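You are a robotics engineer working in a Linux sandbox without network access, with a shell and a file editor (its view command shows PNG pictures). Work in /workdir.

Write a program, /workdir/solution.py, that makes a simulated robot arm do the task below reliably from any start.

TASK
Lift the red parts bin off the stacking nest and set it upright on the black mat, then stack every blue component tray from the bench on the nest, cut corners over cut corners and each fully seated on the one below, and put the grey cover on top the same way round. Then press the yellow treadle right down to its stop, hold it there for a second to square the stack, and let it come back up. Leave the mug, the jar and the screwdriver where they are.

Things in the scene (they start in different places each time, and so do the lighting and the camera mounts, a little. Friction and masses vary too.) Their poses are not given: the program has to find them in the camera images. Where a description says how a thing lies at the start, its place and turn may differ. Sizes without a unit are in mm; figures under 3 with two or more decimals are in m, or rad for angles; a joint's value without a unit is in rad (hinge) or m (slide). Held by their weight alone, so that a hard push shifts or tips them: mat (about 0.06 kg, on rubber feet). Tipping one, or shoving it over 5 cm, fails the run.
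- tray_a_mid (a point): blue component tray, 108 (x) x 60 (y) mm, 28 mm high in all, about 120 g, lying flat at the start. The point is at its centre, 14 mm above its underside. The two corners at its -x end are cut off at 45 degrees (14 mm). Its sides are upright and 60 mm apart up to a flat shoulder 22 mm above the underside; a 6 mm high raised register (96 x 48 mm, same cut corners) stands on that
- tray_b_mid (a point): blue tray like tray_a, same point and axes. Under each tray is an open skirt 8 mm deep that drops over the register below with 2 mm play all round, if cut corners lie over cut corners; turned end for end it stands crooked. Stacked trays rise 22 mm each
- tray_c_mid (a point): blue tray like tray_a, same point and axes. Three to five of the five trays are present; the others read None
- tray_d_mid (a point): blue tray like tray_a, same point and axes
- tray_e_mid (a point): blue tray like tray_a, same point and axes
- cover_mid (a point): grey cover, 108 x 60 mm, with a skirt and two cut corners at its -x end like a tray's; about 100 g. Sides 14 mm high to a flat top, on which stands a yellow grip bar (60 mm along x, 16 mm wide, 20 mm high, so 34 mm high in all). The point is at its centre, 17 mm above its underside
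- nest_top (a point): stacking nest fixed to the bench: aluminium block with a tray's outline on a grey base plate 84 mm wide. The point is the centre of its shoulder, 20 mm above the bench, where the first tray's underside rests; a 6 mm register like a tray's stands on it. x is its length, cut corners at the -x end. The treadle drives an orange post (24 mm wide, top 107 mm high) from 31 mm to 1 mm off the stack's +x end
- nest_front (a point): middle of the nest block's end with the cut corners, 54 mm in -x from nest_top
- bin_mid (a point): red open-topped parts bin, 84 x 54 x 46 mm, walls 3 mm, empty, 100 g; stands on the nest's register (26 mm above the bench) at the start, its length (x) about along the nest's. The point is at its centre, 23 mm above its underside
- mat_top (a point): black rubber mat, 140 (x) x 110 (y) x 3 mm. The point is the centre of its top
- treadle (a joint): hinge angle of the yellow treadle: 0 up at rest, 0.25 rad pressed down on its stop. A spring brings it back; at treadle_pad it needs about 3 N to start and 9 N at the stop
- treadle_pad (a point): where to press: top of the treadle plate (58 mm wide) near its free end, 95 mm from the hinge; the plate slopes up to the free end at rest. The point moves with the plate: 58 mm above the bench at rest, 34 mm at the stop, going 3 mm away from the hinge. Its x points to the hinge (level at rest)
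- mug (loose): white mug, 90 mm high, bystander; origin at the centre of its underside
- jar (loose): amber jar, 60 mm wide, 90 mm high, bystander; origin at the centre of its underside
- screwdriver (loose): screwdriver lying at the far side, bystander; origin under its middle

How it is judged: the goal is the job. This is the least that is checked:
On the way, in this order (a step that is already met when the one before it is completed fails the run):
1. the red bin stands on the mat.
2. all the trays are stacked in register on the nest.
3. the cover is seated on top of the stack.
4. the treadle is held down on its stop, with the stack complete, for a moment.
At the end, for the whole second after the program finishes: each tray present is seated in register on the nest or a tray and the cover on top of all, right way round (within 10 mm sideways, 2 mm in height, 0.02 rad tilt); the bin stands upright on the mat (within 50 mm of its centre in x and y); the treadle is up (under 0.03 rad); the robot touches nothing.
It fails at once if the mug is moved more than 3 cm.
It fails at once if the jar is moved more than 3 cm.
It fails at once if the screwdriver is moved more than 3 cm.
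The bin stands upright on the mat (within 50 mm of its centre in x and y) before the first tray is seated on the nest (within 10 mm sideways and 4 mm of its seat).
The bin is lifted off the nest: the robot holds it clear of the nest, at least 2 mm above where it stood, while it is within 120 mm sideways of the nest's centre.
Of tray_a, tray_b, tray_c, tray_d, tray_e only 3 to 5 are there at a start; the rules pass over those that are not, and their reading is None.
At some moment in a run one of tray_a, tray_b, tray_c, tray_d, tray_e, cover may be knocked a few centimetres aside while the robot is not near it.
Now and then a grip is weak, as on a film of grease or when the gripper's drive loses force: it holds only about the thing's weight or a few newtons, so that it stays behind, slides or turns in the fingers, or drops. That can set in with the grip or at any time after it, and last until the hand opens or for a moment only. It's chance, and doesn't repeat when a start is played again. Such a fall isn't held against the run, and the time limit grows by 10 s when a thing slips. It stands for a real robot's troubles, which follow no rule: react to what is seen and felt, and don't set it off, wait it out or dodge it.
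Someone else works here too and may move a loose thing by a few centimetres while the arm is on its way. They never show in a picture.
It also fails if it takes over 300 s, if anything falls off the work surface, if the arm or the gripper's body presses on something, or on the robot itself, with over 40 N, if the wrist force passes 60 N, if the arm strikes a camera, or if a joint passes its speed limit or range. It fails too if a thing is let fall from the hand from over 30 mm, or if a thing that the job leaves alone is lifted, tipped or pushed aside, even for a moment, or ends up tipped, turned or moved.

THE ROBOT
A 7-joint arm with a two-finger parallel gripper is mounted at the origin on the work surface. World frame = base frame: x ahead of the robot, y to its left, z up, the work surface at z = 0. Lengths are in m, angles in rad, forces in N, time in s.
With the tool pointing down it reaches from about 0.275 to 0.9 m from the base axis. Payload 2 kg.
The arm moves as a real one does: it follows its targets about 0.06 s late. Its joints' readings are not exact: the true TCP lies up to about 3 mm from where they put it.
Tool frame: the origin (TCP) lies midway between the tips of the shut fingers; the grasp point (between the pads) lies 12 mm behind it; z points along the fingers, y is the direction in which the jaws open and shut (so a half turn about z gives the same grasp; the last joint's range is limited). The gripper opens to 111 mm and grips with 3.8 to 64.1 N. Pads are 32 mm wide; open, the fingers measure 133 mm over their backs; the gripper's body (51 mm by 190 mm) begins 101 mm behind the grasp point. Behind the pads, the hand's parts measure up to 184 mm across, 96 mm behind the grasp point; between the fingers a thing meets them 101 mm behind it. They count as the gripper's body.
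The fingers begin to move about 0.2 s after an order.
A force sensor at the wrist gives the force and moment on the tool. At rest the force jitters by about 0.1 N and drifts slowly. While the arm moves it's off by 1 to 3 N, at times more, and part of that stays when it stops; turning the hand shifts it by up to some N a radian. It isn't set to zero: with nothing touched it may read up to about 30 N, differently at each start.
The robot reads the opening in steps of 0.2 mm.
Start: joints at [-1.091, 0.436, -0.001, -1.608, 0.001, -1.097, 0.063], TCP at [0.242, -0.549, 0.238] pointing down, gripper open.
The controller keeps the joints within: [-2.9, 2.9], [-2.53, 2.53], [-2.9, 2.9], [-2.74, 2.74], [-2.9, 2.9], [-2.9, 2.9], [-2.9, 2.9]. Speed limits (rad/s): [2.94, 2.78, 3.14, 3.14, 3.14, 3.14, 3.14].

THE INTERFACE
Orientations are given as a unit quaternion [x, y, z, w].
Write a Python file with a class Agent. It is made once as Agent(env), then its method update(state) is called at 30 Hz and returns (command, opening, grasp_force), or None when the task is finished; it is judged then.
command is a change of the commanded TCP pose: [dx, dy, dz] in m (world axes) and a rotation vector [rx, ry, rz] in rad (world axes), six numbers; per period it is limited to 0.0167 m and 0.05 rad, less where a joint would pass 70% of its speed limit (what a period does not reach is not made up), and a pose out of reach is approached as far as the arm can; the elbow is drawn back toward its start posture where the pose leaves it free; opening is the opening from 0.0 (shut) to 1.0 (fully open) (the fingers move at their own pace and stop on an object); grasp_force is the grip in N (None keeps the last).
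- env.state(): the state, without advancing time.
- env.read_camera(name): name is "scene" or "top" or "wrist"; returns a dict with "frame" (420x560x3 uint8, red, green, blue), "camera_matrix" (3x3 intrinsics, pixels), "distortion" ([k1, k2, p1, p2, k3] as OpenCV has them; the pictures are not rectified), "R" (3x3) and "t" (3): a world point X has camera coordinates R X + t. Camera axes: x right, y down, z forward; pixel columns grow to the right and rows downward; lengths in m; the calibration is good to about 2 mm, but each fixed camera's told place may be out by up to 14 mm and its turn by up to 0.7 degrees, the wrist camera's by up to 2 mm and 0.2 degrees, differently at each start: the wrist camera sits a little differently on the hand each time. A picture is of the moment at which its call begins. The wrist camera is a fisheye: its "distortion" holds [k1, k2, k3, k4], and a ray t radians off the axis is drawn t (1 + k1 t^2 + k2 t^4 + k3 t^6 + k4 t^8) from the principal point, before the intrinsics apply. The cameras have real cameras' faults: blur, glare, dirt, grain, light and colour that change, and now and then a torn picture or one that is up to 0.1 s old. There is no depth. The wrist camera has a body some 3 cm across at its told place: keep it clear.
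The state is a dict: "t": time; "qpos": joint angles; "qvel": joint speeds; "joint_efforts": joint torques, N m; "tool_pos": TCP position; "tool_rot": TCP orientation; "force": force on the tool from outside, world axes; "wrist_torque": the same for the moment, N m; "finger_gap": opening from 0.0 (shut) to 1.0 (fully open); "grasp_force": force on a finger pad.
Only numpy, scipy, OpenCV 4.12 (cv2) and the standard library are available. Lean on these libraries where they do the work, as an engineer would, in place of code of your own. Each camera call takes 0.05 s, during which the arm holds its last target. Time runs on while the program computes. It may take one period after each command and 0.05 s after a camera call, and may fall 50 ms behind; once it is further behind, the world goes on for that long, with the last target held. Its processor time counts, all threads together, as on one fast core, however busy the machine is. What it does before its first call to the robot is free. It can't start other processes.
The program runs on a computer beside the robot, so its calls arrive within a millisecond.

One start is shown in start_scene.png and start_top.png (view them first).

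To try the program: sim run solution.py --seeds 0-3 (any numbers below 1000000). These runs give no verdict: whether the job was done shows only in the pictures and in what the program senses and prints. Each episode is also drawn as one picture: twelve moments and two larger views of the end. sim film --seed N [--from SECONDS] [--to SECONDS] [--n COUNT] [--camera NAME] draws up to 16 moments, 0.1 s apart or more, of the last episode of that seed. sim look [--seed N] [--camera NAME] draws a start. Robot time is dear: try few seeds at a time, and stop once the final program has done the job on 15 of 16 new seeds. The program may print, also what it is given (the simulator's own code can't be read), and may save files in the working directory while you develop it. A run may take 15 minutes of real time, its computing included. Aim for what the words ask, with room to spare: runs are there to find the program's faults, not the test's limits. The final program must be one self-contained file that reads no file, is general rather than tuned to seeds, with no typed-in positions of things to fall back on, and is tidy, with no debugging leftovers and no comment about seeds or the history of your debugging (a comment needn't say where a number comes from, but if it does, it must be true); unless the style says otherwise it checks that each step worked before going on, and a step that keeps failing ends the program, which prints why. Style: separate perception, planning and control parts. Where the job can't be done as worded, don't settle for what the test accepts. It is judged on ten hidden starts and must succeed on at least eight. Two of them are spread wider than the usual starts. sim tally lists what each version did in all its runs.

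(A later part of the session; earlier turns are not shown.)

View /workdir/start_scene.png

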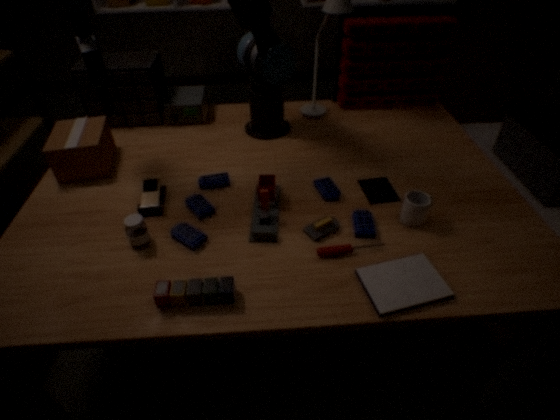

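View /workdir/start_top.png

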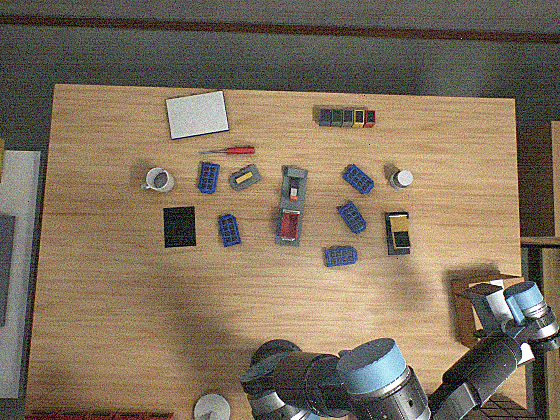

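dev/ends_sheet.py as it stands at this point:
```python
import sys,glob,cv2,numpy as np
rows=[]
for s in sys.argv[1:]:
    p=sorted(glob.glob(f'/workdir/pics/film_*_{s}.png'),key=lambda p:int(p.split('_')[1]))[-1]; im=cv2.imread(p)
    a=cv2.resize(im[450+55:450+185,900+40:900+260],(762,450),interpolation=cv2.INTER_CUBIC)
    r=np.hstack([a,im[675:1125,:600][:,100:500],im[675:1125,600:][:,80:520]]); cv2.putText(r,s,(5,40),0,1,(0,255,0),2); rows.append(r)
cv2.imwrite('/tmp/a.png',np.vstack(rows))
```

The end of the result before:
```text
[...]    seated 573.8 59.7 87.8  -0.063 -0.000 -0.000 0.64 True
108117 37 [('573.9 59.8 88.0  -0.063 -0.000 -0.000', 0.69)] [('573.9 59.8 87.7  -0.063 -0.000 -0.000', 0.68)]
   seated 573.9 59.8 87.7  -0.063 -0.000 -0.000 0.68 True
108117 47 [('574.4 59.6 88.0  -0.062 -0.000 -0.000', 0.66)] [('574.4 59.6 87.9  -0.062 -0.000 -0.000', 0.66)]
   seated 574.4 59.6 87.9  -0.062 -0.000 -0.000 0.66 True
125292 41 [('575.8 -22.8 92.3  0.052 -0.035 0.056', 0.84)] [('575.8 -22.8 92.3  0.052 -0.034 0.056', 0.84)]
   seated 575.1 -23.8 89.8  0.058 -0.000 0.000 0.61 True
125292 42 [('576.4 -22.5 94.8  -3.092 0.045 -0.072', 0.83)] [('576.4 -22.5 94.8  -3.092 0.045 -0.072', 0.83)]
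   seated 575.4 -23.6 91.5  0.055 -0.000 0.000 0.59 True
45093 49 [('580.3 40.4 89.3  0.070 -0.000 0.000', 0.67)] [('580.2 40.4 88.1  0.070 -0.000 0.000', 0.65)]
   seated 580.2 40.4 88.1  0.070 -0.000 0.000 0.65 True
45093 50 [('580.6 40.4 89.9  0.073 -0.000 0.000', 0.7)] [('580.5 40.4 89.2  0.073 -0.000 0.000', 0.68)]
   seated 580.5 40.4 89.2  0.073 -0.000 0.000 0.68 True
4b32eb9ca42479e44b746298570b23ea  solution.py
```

```bash
cd /workdir && sim run solution.py --seeds 210-213 && python3 dev/ends_sheet.py 210 211 212 213
```

View /tmp/a.png

```text
seed 210: ran (147.83 s, 2.38 s of it while the program computed)
  peaks (forces smoothed over 0.04 s; joint_speed as a share of its limit): {'wrist_N': 20.89, 'joint_speed': 0.32}; upsets: ['mat was moved 23 mm at 19.3 s', 'tray_b knocked at 48.0 s']
  printed:
       7.0 s  found 3 trays
      28.6 s  the bin stands on the mat
      53.5 s  tray seated at level 1
      75.0 s  tray seated at level 2
      96.2 s  tray seated at level 3
     111.2 s  could not stack the next part: it slipped out of the fingers
     130.4 s  cover seated at level 4
     144.3 s  treadle held on its stop with 18 N
     146.4 s  done
seed 211: ran (175.62 s, 2.44 s of it while the program computed)
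  peaks (forces smoothed over 0.04 s; joint_speed as a share of its limit): {'wrist_N': 21.21, 'joint_speed': 0.36}; upsets: ['mat was moved 22 mm at 9.2 s', 'cover knocked at 30.0 s']
  printed:
       7.0 s  found 3 trays
      28.5 s  the bin stands on the mat
      54.0 s  tray seated at level 1
      74.0 s  tray seated at level 2
     114.9 s  tray seated at level 3
     158.0 s  cover seated at level 4
     172.0 s  treadle held on its stop with 19 N
     174.2 s  done
seed 212: ran (207.6 s, 2.95 s of it while the program computed)
  peaks (forces smoothed over 0.04 s; joint_speed as a share of its limit): {'wrist_N': 21.46, 'joint_speed': 0.35}
  printed:
       7.0 s  found 5 trays
      29.7 s  the bin stands on the mat
      52.2 s  tray seated at level 1
      73.3 s  could not stack the next part: the tray gave way in the fingers
      90.2 s  tray seated at level 2
     125.5 s  tray seated at level 3
     145.4 s  tray seated at level 4
     168.1 s  tray seated at level 5
     189.7 s  cover seated at level 6
     204.0 s  treadle held on its stop with 18 N
     206.2 s  done
seed 213: ran (188.09 s, 2.36 s of it while the program computed)
  peaks (forces smoothed over 0.04 s; joint_speed as a share of its limit): {'wrist_N': 21.14, 'joint_speed': 0.35}
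  printed:
       7.0 s  found 4 trays
      27.3 s  the bin stands on the mat
      53.8 s  could not stack the next part: the tray gave way in the fingers
      70.7 s  tray seated at level 1
      90.2 s  tray seated at level 2
     111.1 s  tray seated at level 3
     132.2 s  tray seated at level 4
     150.4 s  could not stack the next part: it slipped out of the fingers
     170.4 s  cover seated at level 5
     184.6 s  treadle held on its stop with 19 N
     186.6 s  done
seed 210 drawn, picture: /workdir/pics/film_38_210.png
seed 211 drawn, picture: /workdir/pics/film_38_211.png
seed 212 drawn, picture: /workdir/pics/film_38_212.png
seed 213 drawn, picture: /workdir/pics/film_38_213.png
4 run
```

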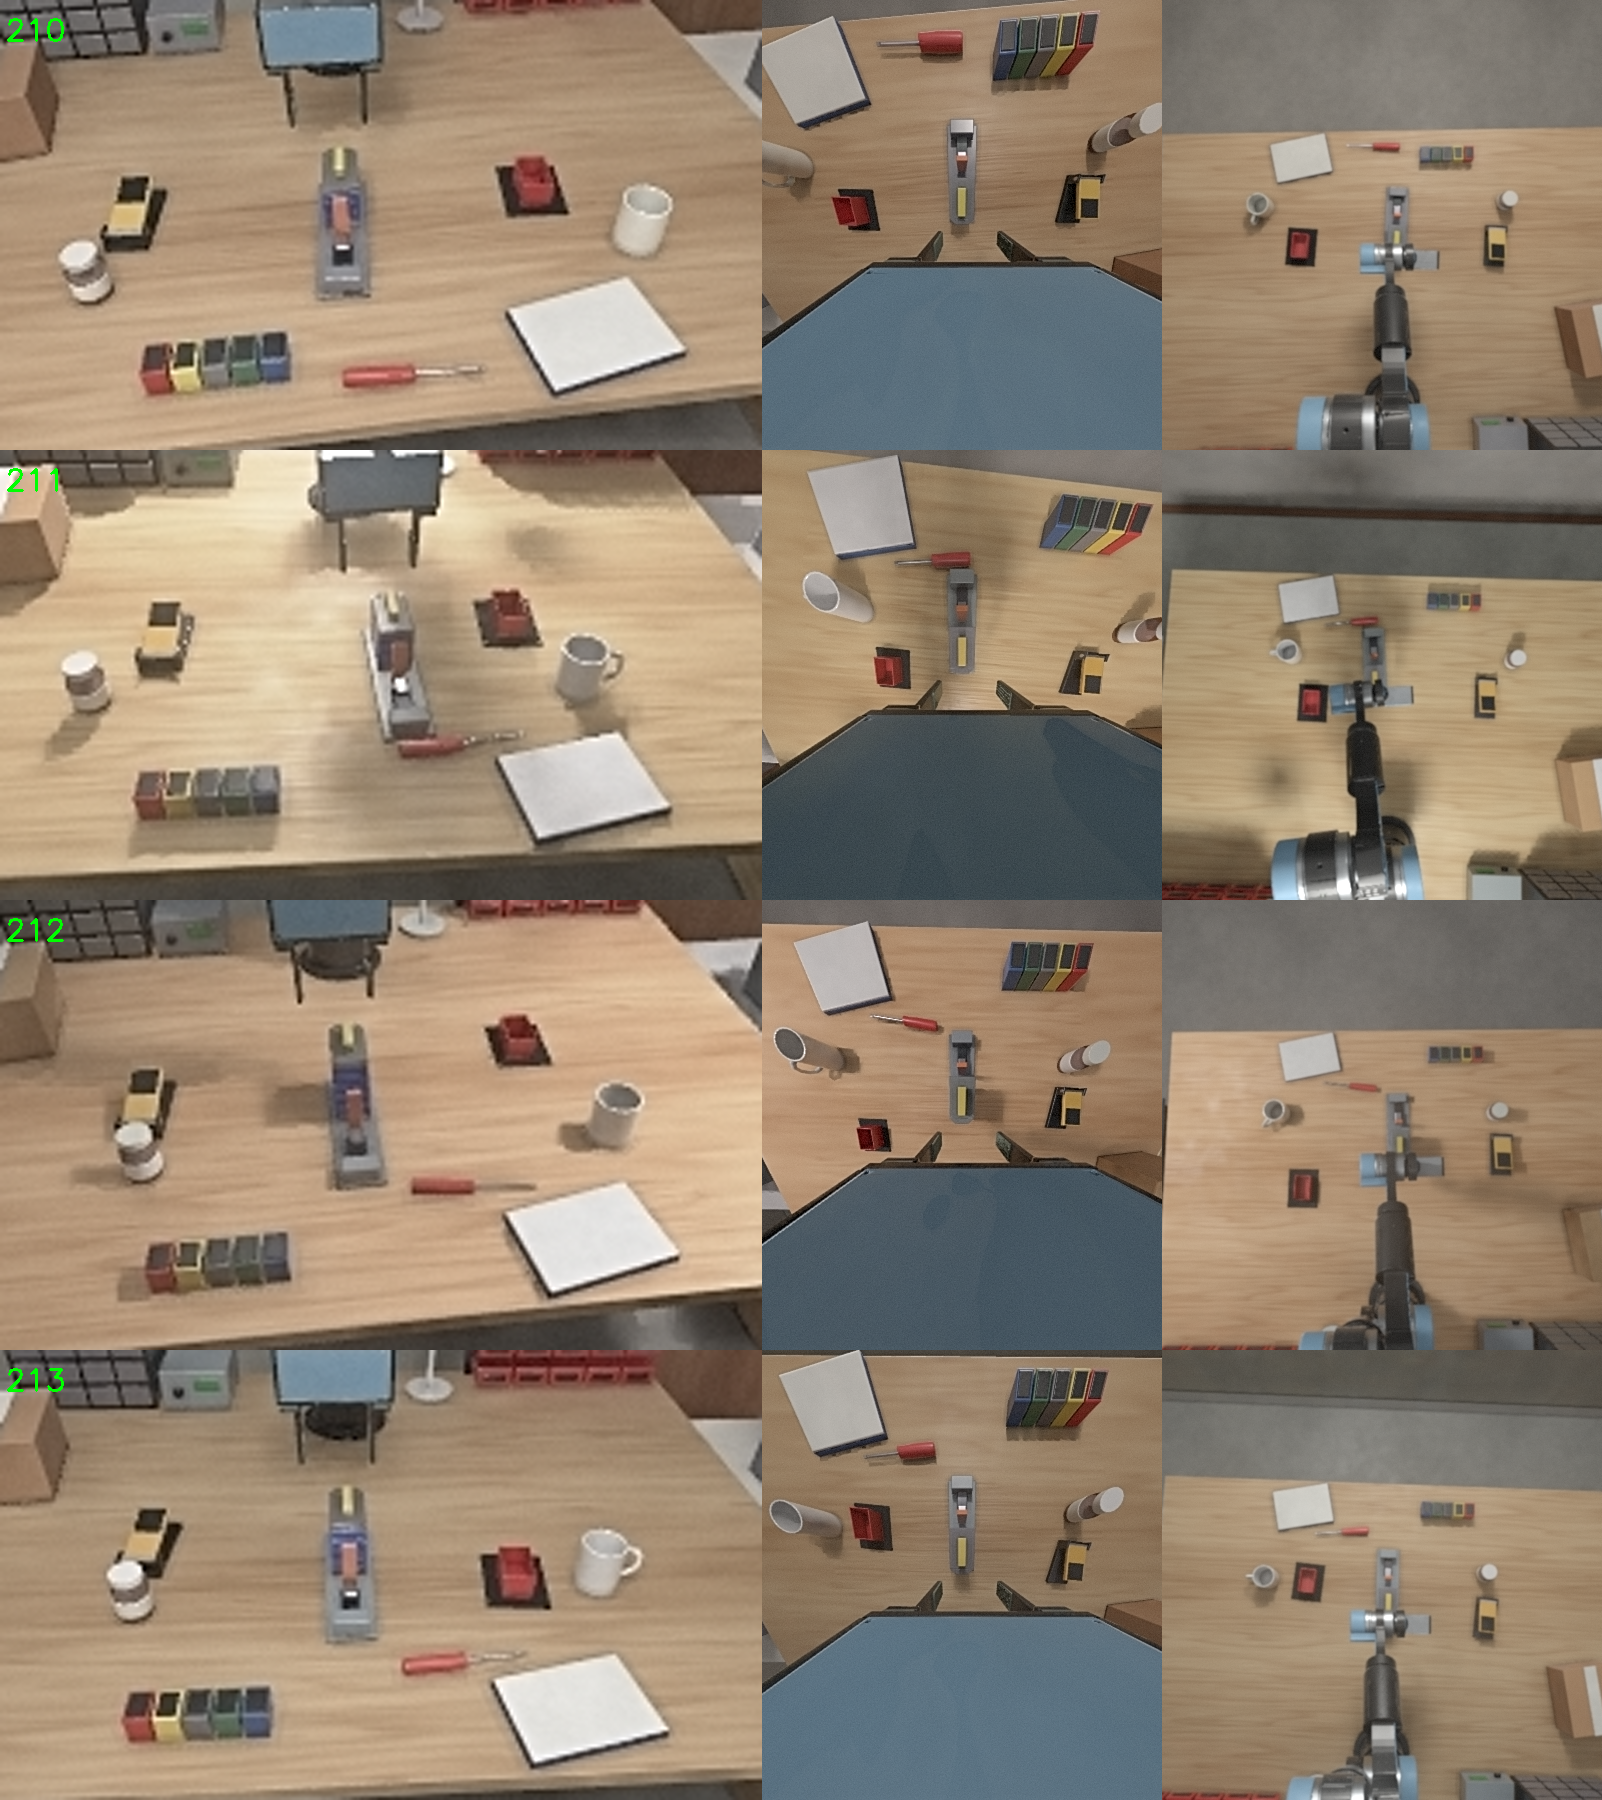

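```bash
cd /workdir && sim run solution.py --seeds 214-217 && python3 dev/ends_sheet.py 214 215 216 217
```

View /tmp/a.png

```text
seed 214: ran (206.1 s, 2.57 s of it while the program computed)
  peaks (forces smoothed over 0.04 s; joint_speed as a share of its limit): {'wrist_N': 23.66, 'joint_speed': 0.36}; upsets: ['mat was moved 24 mm at 6.1 s', 'cover knocked at 31.4 s']
  printed:
       7.0 s  found 5 trays
      30.8 s  the bin stands on the mat
      53.7 s  tray seated at level 1
      73.5 s  tray seated at level 2
      94.0 s  tray seated at level 3
     112.9 s  tray seated at level 4
     148.0 s  tray seated at level 5
     187.6 s  cover seated at level 6
     202.2 s  treadle held on its stop with 17 N
     204.7 s  done
seed 215: ran (157.24 s, 3.08 s of it while the program computed)
  peaks (forces smoothed over 0.04 s; joint_speed as a share of its limit): {'wrist_N': 20.2, 'joint_speed': 0.35}; upsets: ['mat was moved 25 mm at 6.3 s', 'tray_c knocked at 63.0 s']
  printed:
       7.0 s  found 3 trays
      30.5 s  the bin stands on the mat
      53.4 s  tray seated at level 1
      93.1 s  tray seated at level 2
     112.4 s  tray seated at level 3
     139.6 s  cover seated at level 4
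     153.6 s  treadle held on its stop with 18 N
     155.8 s  done
seed 216: ran (198.57 s, 2.78 s of it while the program computed)
  peaks (forces smoothed over 0.04 s; joint_speed as a share of its limit): {'wrist_N': 19.38, 'joint_speed': 0.33}; upsets: ['mat was moved 17 mm at 17.9 s', 'tray_e knocked at 27.6 s']
  printed:
       7.0 s  found 5 trays
      26.9 s  the bin stands on the mat
      52.9 s  tray seated at level 1
      72.9 s  tray seated at level 2
      92.9 s  tray seated at level 3
     114.2 s  tray seated at level 4
     133.7 s  tray seated at level 5
     155.7 s  could not stack the next part: the cover is not seated
     180.6 s  cover seated at level 6
     194.9 s  treadle held on its stop with 19 N
     197.1 s  done
seed 217: ran (178.1 s, 2.98 s of it while the program computed)
  peaks (forces smoothed over 0.04 s; joint_speed as a share of its limit): {'wrist_N': 19.37, 'joint_speed': 0.35}; upsets: ['tray_b knocked at 21.2 s']
  printed:
       7.0 s  found 4 trays
      29.2 s  the bin stands on the mat
      55.6 s  tray seated at level 1
      74.8 s  tray seated at level 2
      94.1 s  tray seated at level 3
     133.7 s  tray seated at level 4
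     159.9 s  cover seated at level 5
     174.3 s  treadle held on its stop with 18 N
     176.7 s  done
seed 214 drawn, picture: /workdir/pics/film_42_214.png
seed 215 drawn, picture: /workdir/pics/film_42_215.png
seed 216 drawn, picture: /workdir/pics/film_42_216.png
seed 217 drawn, picture: /workdir/pics/film_42_217.png
4 run
```

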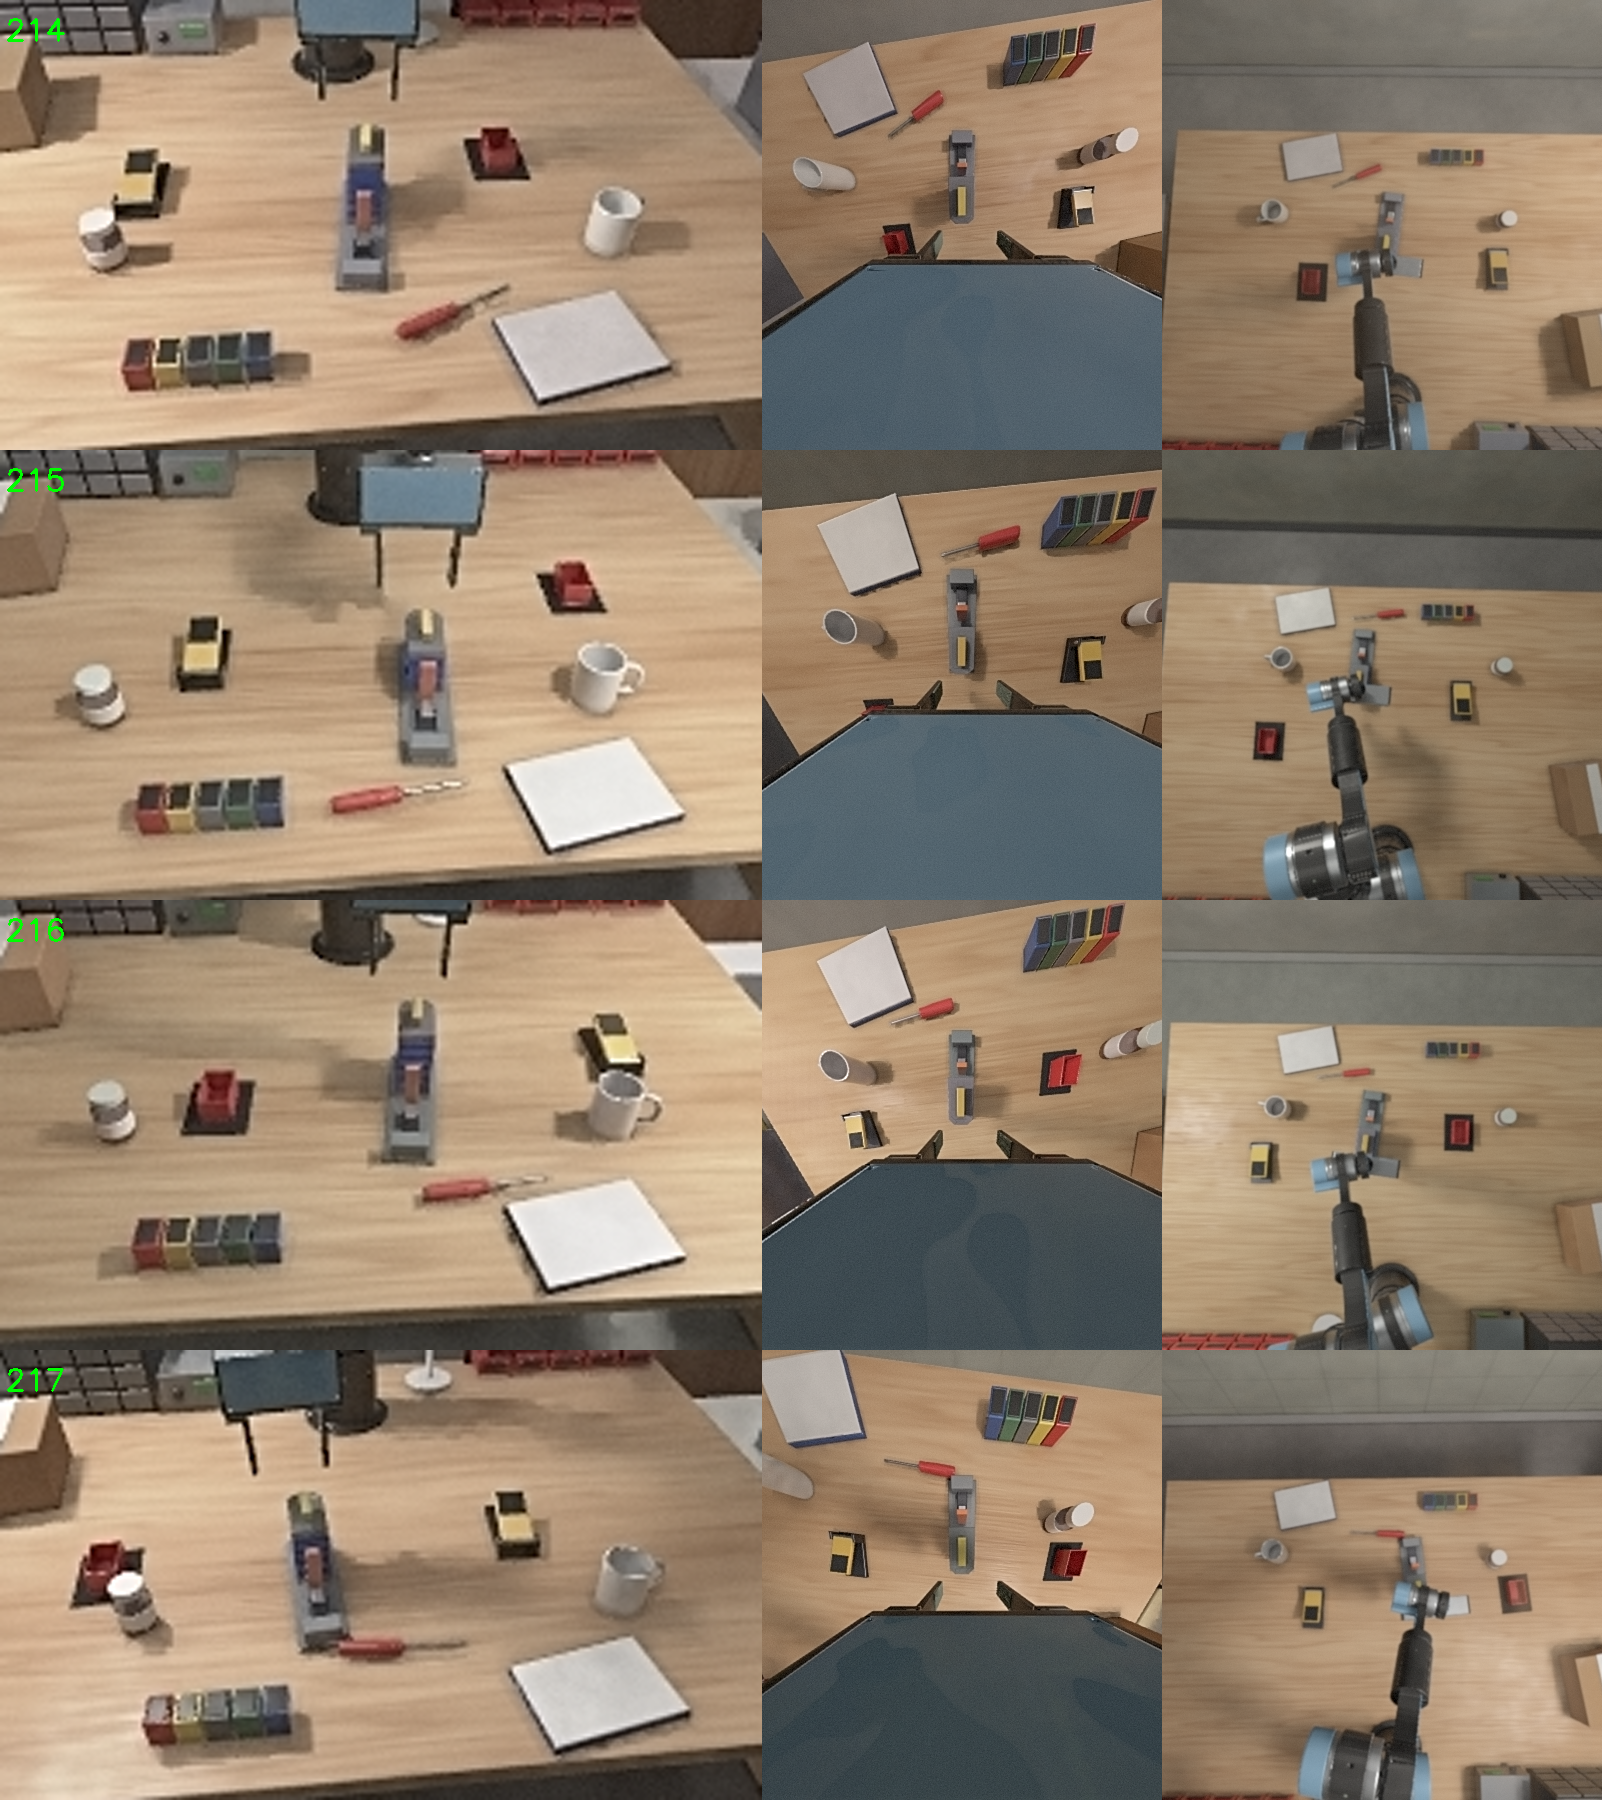

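```bash
cd /workdir && sim film --seed 216 --from 150 --to 180 --n 16 --camera wrist; sim run solution.py --seeds 218-221 && python3 dev/ends_sheet.py 218 219 220 221; ls -t pics | head
```

View /tmp/a.png

```text
picture: /workdir/pics/part_2_216.png
seed 218: ran (157.62 s, 2.57 s of it while the program computed)
  peaks (forces smoothed over 0.04 s; joint_speed as a share of its limit): {'wrist_N': 21.27, 'joint_speed': 0.32}; upsets: ['mat was moved 30 mm at 6.4 s', 'tray_e knocked at 15.1 s']
  printed:
       7.0 s  found 3 trays
      29.0 s  the bin stands on the mat
      54.1 s  tray seated at level 1
      68.4 s  could not stack the next part: the tray has slipped in the fingers
      92.5 s  tray seated at level 2
     114.7 s  tray seated at level 3
     139.9 s  cover seated at level 4
     153.9 s  treadle held on its stop with 18 N
     156.2 s  done
seed 219: ran (192.03 s, 2.8 s of it while the program computed)
  peaks (forces smoothed over 0.04 s; joint_speed as a share of its limit): {'wrist_N': 20.86, 'joint_speed': 0.34}; upsets: ['cover knocked at 16.3 s', 'mat was moved 19 mm at 36.6 s']
  printed:
       7.0 s  found 4 trays
      17.8 s  could not move the bin to the mat: the bin has slipped in the fingers
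      47.3 s  the bin stands on the mat
      70.9 s  tray seated at level 1
     110.0 s  tray seated at level 2
     128.4 s  tray seated at level 3
     148.8 s  tray seated at level 4
     174.3 s  cover seated at level 5
     188.5 s  treadle held on its stop with 19 N
     190.6 s  done
seed 220: ran (174.77 s, 2.58 s of it while the program computed)
  peaks (forces smoothed over 0.04 s; joint_speed as a share of its limit): {'wrist_N': 18.5, 'joint_speed': 0.33}; upsets: ['tray_e knocked at 8.8 s']
  printed:
       7.0 s  found 5 trays
      29.1 s  the bin stands on the mat
      55.1 s  tray seated at level 1
      74.3 s  tray seated at level 2
      94.8 s  tray seated at level 3
     113.7 s  tray seated at level 4
     133.8 s  tray seated at level 5
     156.6 s  cover seated at level 6
     171.1 s  treadle held on its stop with 18 N
     173.3 s  done
seed 221: ran (184.27 s, 2.52 s of it while the program computed)
  peaks (forces smoothed over 0.04 s; joint_speed as a share of its limit): {'wrist_N': 21.09, 'joint_speed': 0.35}; upsets: ['mat was moved 17 mm at 18.9 s']
  printed:
       7.0 s  found 5 trays
      28.1 s  the bin stands on the mat
      51.2 s  tray seated at level 1
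      70.3 s  tray seated at level 2
      89.0 s  tray seated at level 3
     109.9 s  tray seated at level 4
     146.2 s  tray seated at level 5
     166.4 s  cover seated at level 6
     180.7 s  treadle held on its stop with 18 N
     182.8 s  done
seed 218 drawn, picture: /workdir/pics/film_46_218.png
seed 219 drawn, picture: /workdir/pics/film_46_219.png
seed 220 drawn, picture: /workdir/pics/film_46_220.png
seed 221 drawn, picture: /workdir/pics/film_46_221.png
4 run
film_46_221.png
film_46_220.png
film_46_219.png
film_46_218.png
part_2_216.png
film_42_217.png
film_42_216.png
film_42_215.png
film_42_214.png
film_38_213.png
```

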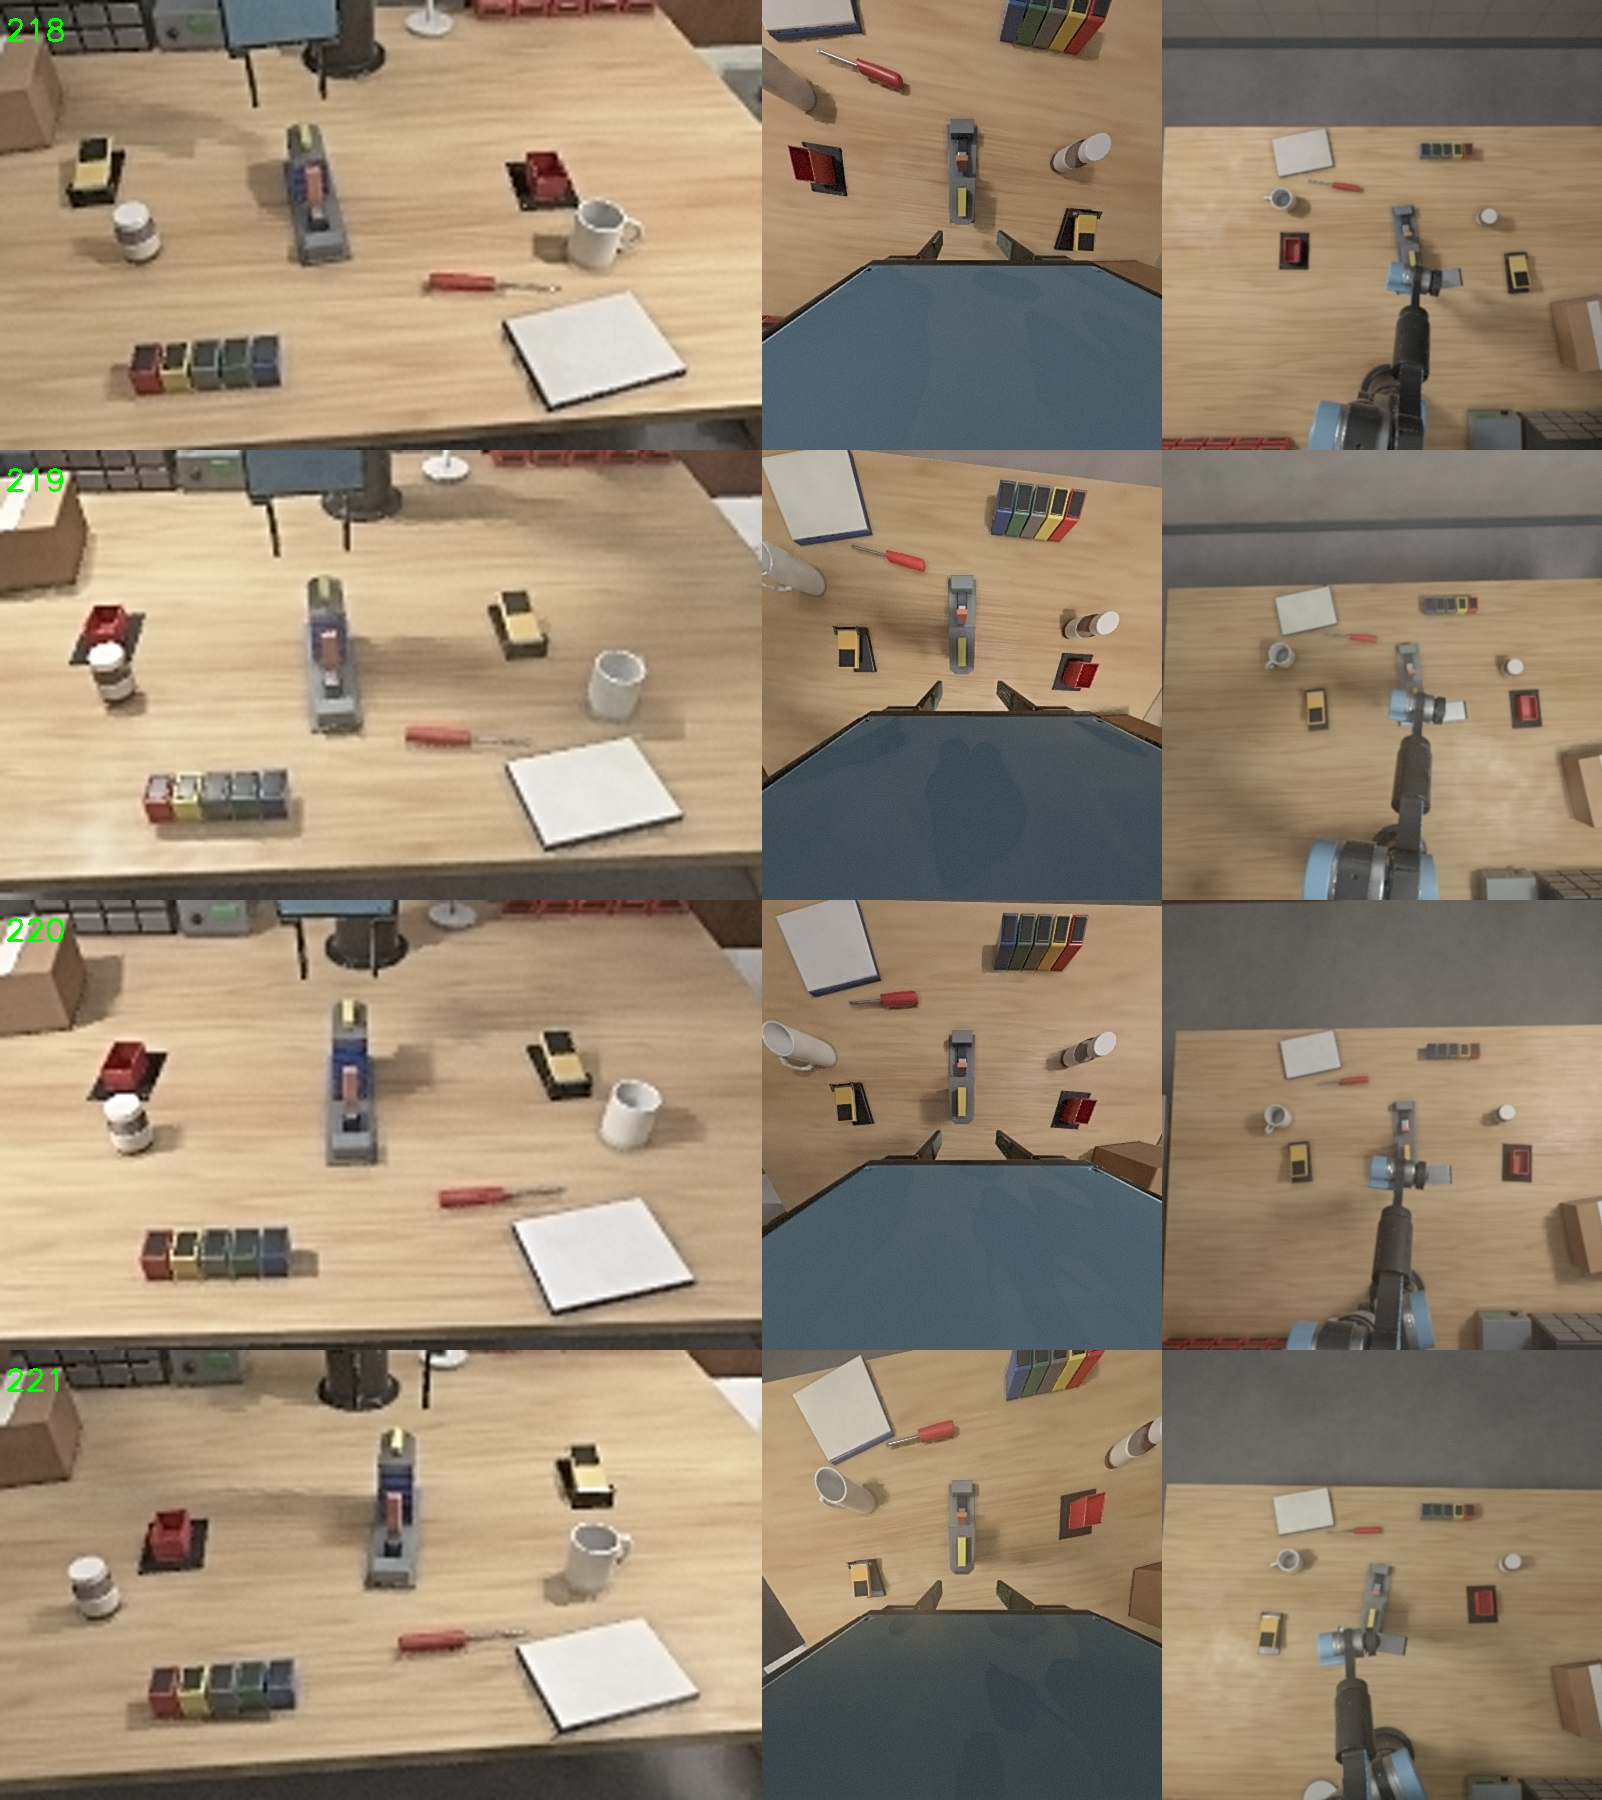

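View /workdir/pics/part_2_216.png

```bash
cd /workdir && sim run solution.py --seeds 222-225 && python3 dev/ends_sheet.py 222 223 224 225; sim tally; md5sum solution.py
```

View /tmp/a.png

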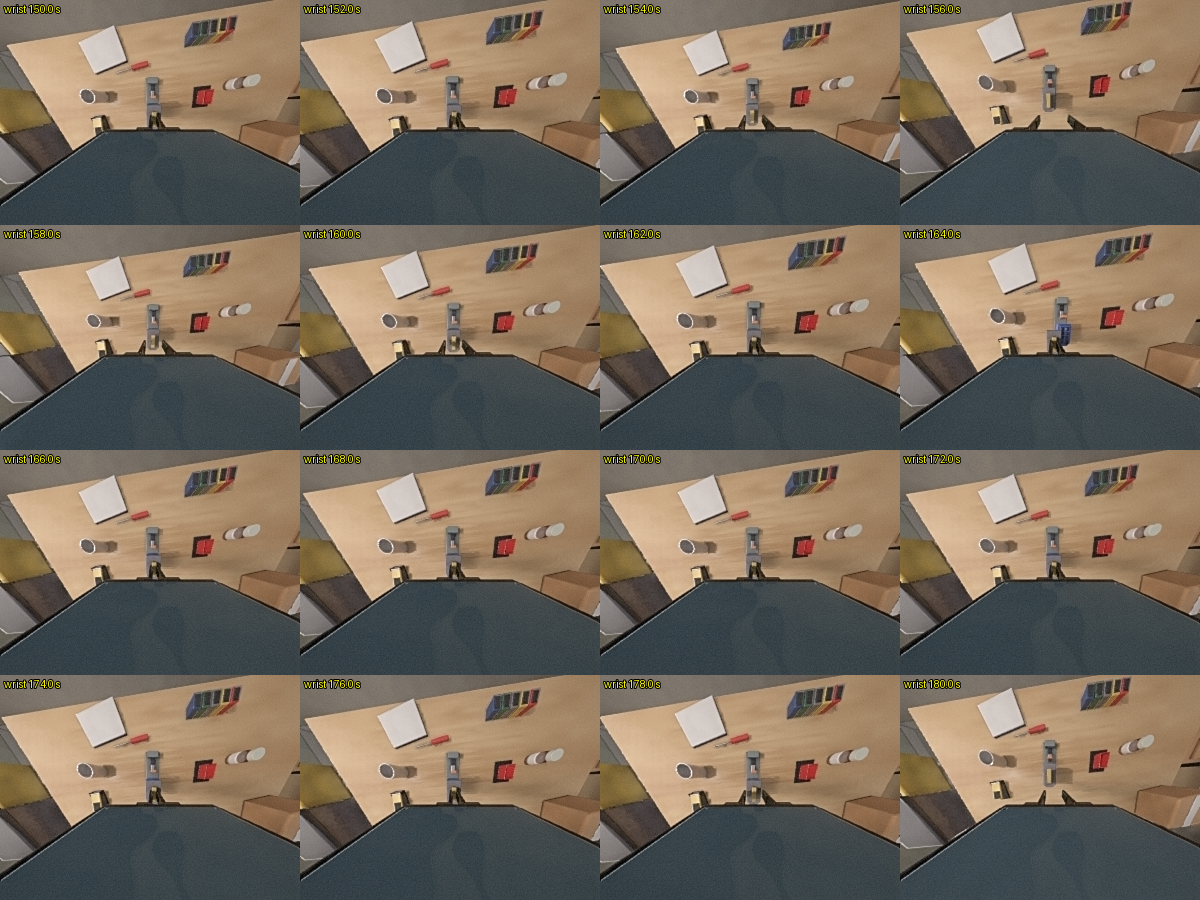

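```text
seed 222: ran (189.29 s, 2.31 s of it while the program computed)
  peaks (forces smoothed over 0.04 s; joint_speed as a share of its limit): {'wrist_N': 25.8, 'joint_speed': 0.35}; upsets: ['mat was moved 31 mm at 19.4 s', 'tray_b knocked at 35.7 s']
  printed:
       7.0 s  found 5 trays
      27.8 s  the bin stands on the mat
      72.6 s  tray seated at level 1
      92.5 s  tray seated at level 2
     112.0 s  tray seated at level 3
     130.6 s  tray seated at level 4
     149.2 s  tray seated at level 5
     171.0 s  cover seated at level 6
     185.6 s  treadle held on its stop with 19 N
     187.8 s  done
seed 223: ran (159.27 s, 2.84 s of it while the program computed)
  peaks (forces smoothed over 0.04 s; joint_speed as a share of its limit): {'wrist_N': 19.53, 'joint_speed': 0.31}; upsets: ['mat was moved 23 mm at 2.3 s', 'tray_a knocked at 39.7 s']
  printed:
       7.0 s  found 4 trays
      28.7 s  the bin stands on the mat
      55.2 s  tray seated at level 1
      73.5 s  tray seated at level 2
      92.7 s  tray seated at level 3
     113.8 s  tray seated at level 4
     141.5 s  cover seated at level 5
     155.7 s  treadle held on its stop with 18 N
     157.8 s  done
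seed 224: ran (178.35 s, 2.27 s of it while the program computed)
  peaks (forces smoothed over 0.04 s; joint_speed as a share of its limit): {'wrist_N': 23.98, 'joint_speed': 0.35}; upsets: ['tray_d knocked at 14.3 s']
  printed:
       7.0 s  found 4 trays
      29.2 s  the bin stands on the mat
      73.0 s  tray seated at level 1
      93.9 s  tray seated at level 2
     114.3 s  tray seated at level 3
     136.6 s  tray seated at level 4
     160.6 s  cover seated at level 5
     174.8 s  treadle held on its stop with 18 N
     176.9 s  done
seed 225: ran (211.85 s, 2.7 s of it while the program computed)
  peaks (forces smoothed over 0.04 s; joint_speed as a share of its limit): {'wrist_N': 20.5, 'joint_speed': 0.36}; upsets: ['mat was moved 20 mm at 2.3 s', 'cover knocked at 10.7 s']
  printed:
       7.0 s  found 4 trays
      28.4 s  the bin stands on the mat
      51.2 s  tray seated at level 1
      91.7 s  tray seated at level 2
     132.2 s  tray seated at level 3
     150.6 s  tray seated at level 4
     168.9 s  could not stack the next part: the cover has slipped in the fingers
     194.1 s  cover seated at level 5
     208.2 s  treadle held on its stop with 18 N
     210.4 s  done
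seed 222 drawn, picture: /workdir/pics/film_50_222.png
seed 223 drawn, picture: /workdir/pics/film_50_223.png
seed 224 drawn, picture: /workdir/pics/film_50_224.png
seed 225 drawn, picture: /workdir/pics/film_50_225.png
4 run
versions 1-5: 8 runs
version 6, dev/recorded.py: 4 runs, on seeds 2,9,11,18; peak wrist force 37 N, highest fall 0 mm, largest shift of a thing to be left alone 0 mm
version 7, dev/recorded.py: 4 runs, on seeds 6,14,22,39; peak wrist force 30 N, highest fall 0 mm, largest shift of a thing to be left alone 0 mm
version 8, dev/recorded.py: 2 runs, on seeds 14,22; peak wrist force 22 N, highest fall 25 mm, largest shift of a thing to be left alone 0 mm
version 9, dev/recorded.py: 2 runs, on seeds 5,30; peak wrist force 25 N, highest fall 0 mm, largest shift of a thing to be left alone 0 mm
version 10, dev/recorded_e.py: 1 runs, on seeds 7; peak wrist force 32 N, highest fall 0 mm, largest shift of a thing to be left alone 0 mm
version 11, dev/recorded_i.py: 1 runs, on seeds 22; peak wrist force 42 N, highest fall 8 mm, largest shift of a thing to be left alone 0 mm
version 12, dev/recorded.py: 2 runs, on seeds 101-102; peak wrist force 21 N, highest fall 6 mm, largest shift of a thing to be left alone 0 mm
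version 13, dev/recorded_i.py: 1 runs, on seeds 100; peak wrist force 21 N, highest fall 6 mm, largest shift of a thing to be left alone 0 mm
version 14, dev/recorded.py: 4 runs, on seeds 102-105; peak wrist force 21 N, highest fall 2 mm, largest shift of a thing to be left alone 0 mm
version 15, solution.py: 4 runs, on seeds 200-203; peak wrist force 21 N, highest fall 0 mm, largest shift of a thing to be left alone 0 mm
version 16, dev/recorded_s.py: 1 runs, on seeds 200; peak wrist force 1 N, highest fall 0 mm, largest shift of a thing to be left alone 0 mm
version 17, solution.py as it stands: 16 runs, on seeds 210-225; peak wrist force 26 N, highest fall 0 mm, largest shift of a thing to be left alone 0 mm
4b32eb9ca42479e44b746298570b23ea  solution.py
```

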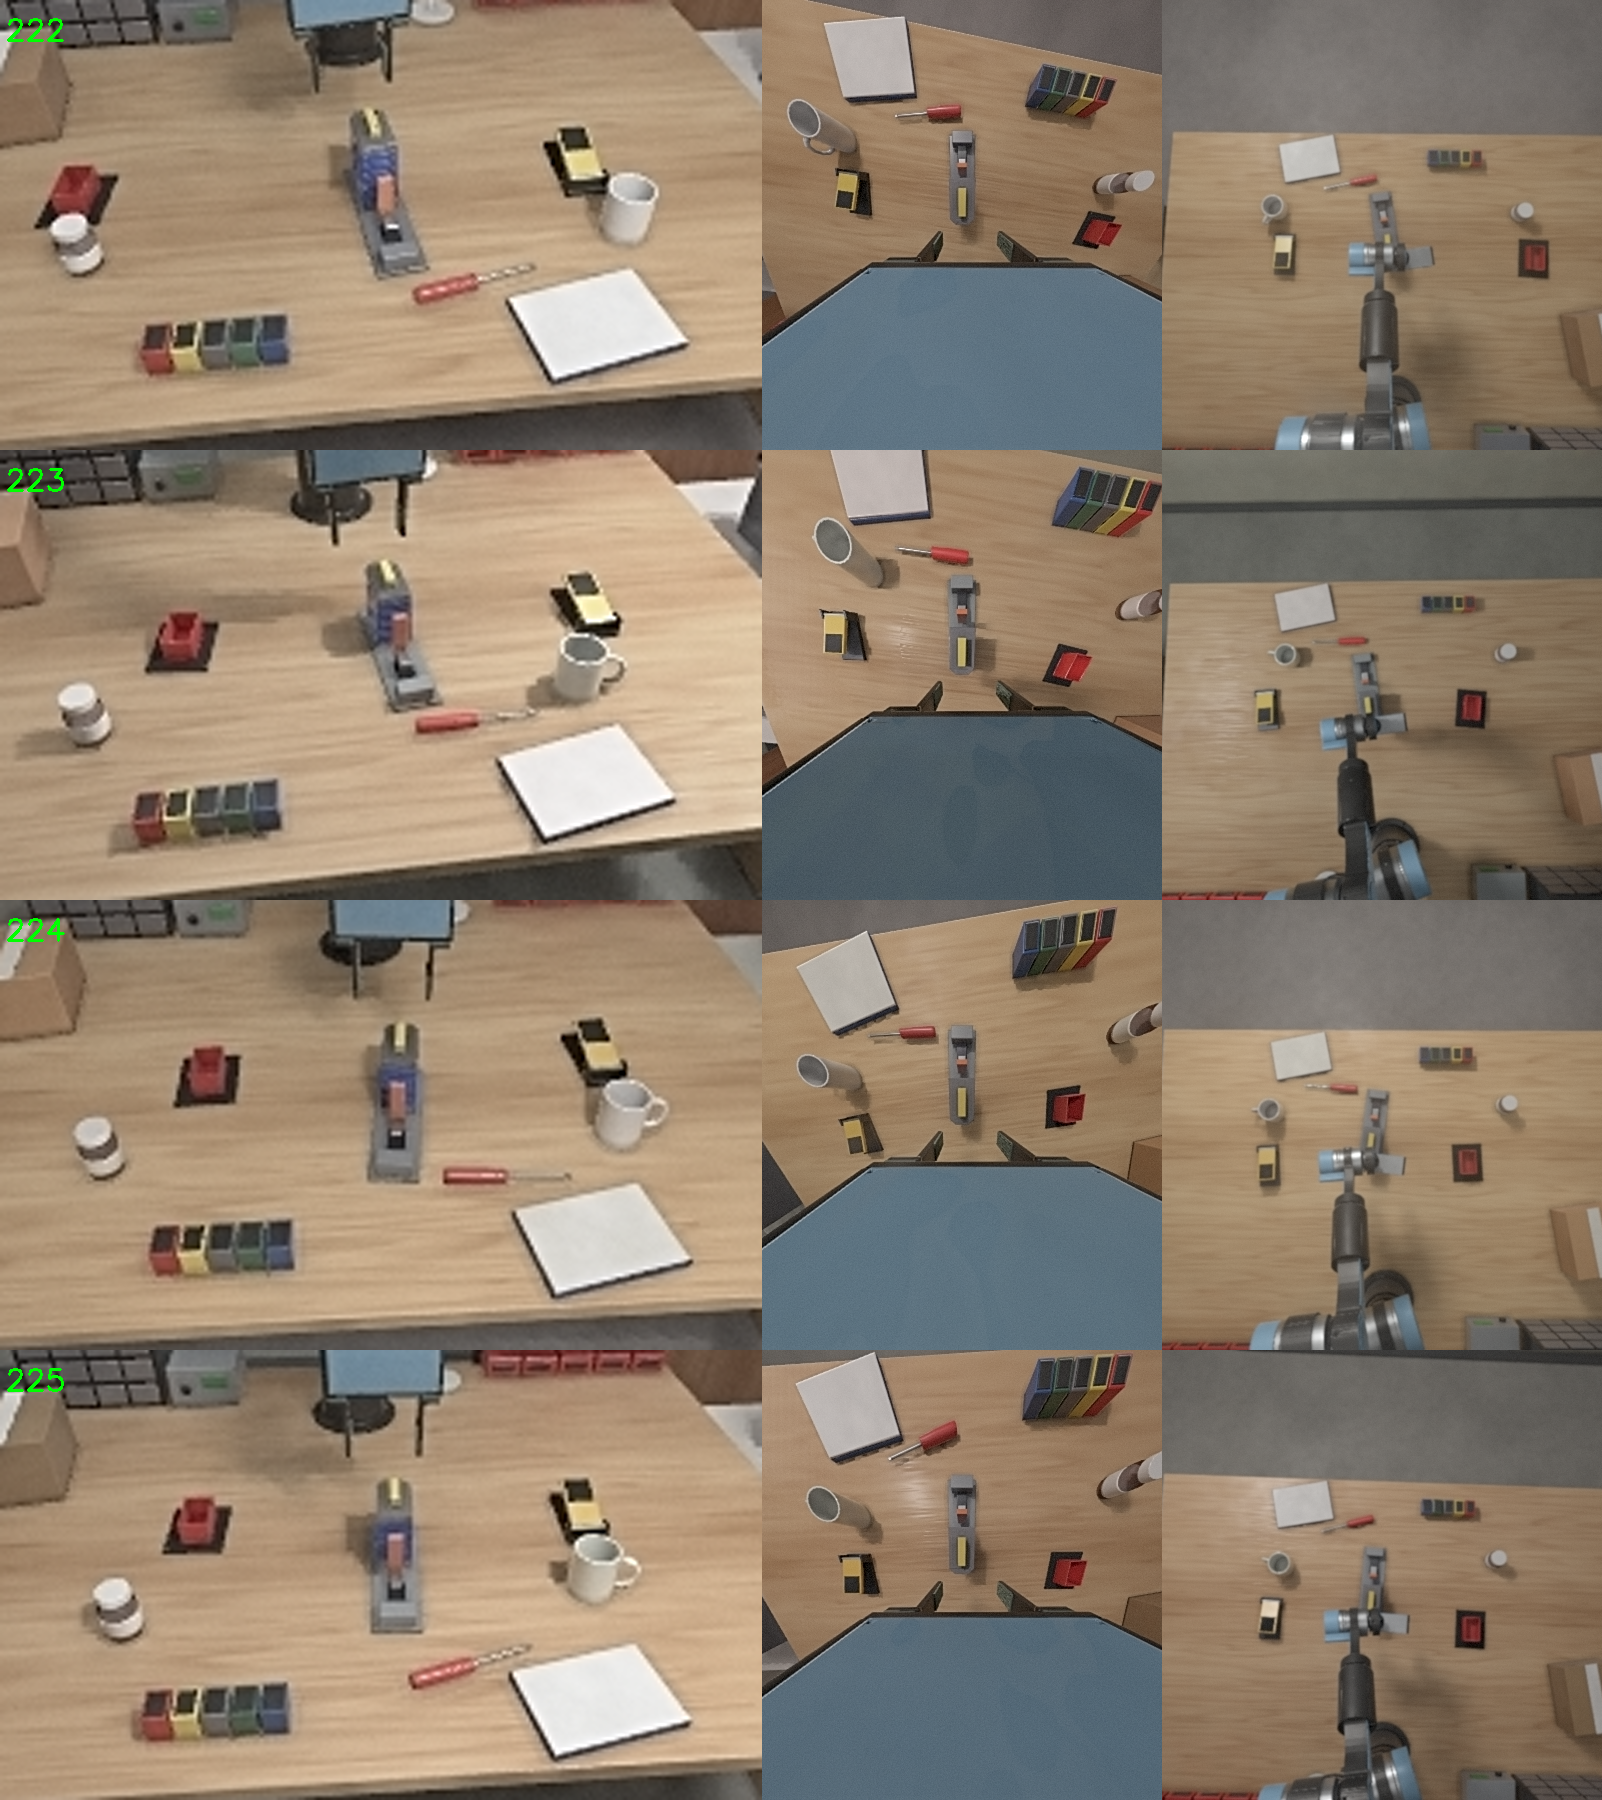

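```bash
cd /workdir && grep -niE "seed|debug|todo|open\(|pickle|imwrite|print\(" solution.py; grep -nE "^(import|from) " solution.py; wc -l solution.py; md5sum solution.py
```

```text
105:def footprint(T, polygon):
211:                corners = [np.int32(footprint(pose(yaw=yaw), polygon) / fine + 2 * size)]
287:    def footprint(self):
288:        return footprint(self.pose, self.model.outline)
566:                  if all(separation(footprint(start, disc(15 * MM)), other.footprint) > 0
746:        shape = footprint(hand, outline)
764:        shape = footprint(goal, held.footprint)
778:    shapes = [other.footprint for other in obstacles] + [footprint(nest.pose, disc(80 * MM))]
964:        print(f"{self.arm.state['t']:6.1f} s  {message}")
11:from collections import deque
12:from dataclasses import dataclass
13:from functools import cached_property
14:from itertools import product
16:import cv2
17:import numpy as np
18:from scipy import fft
19:from scipy.linalg import block_diag
20:from scipy.optimize import linear_sum_assignment
21:from scipy.spatial.transform import Rotation
1431 solution.py
4b32eb9ca42479e44b746298570b23ea  solution.py
```

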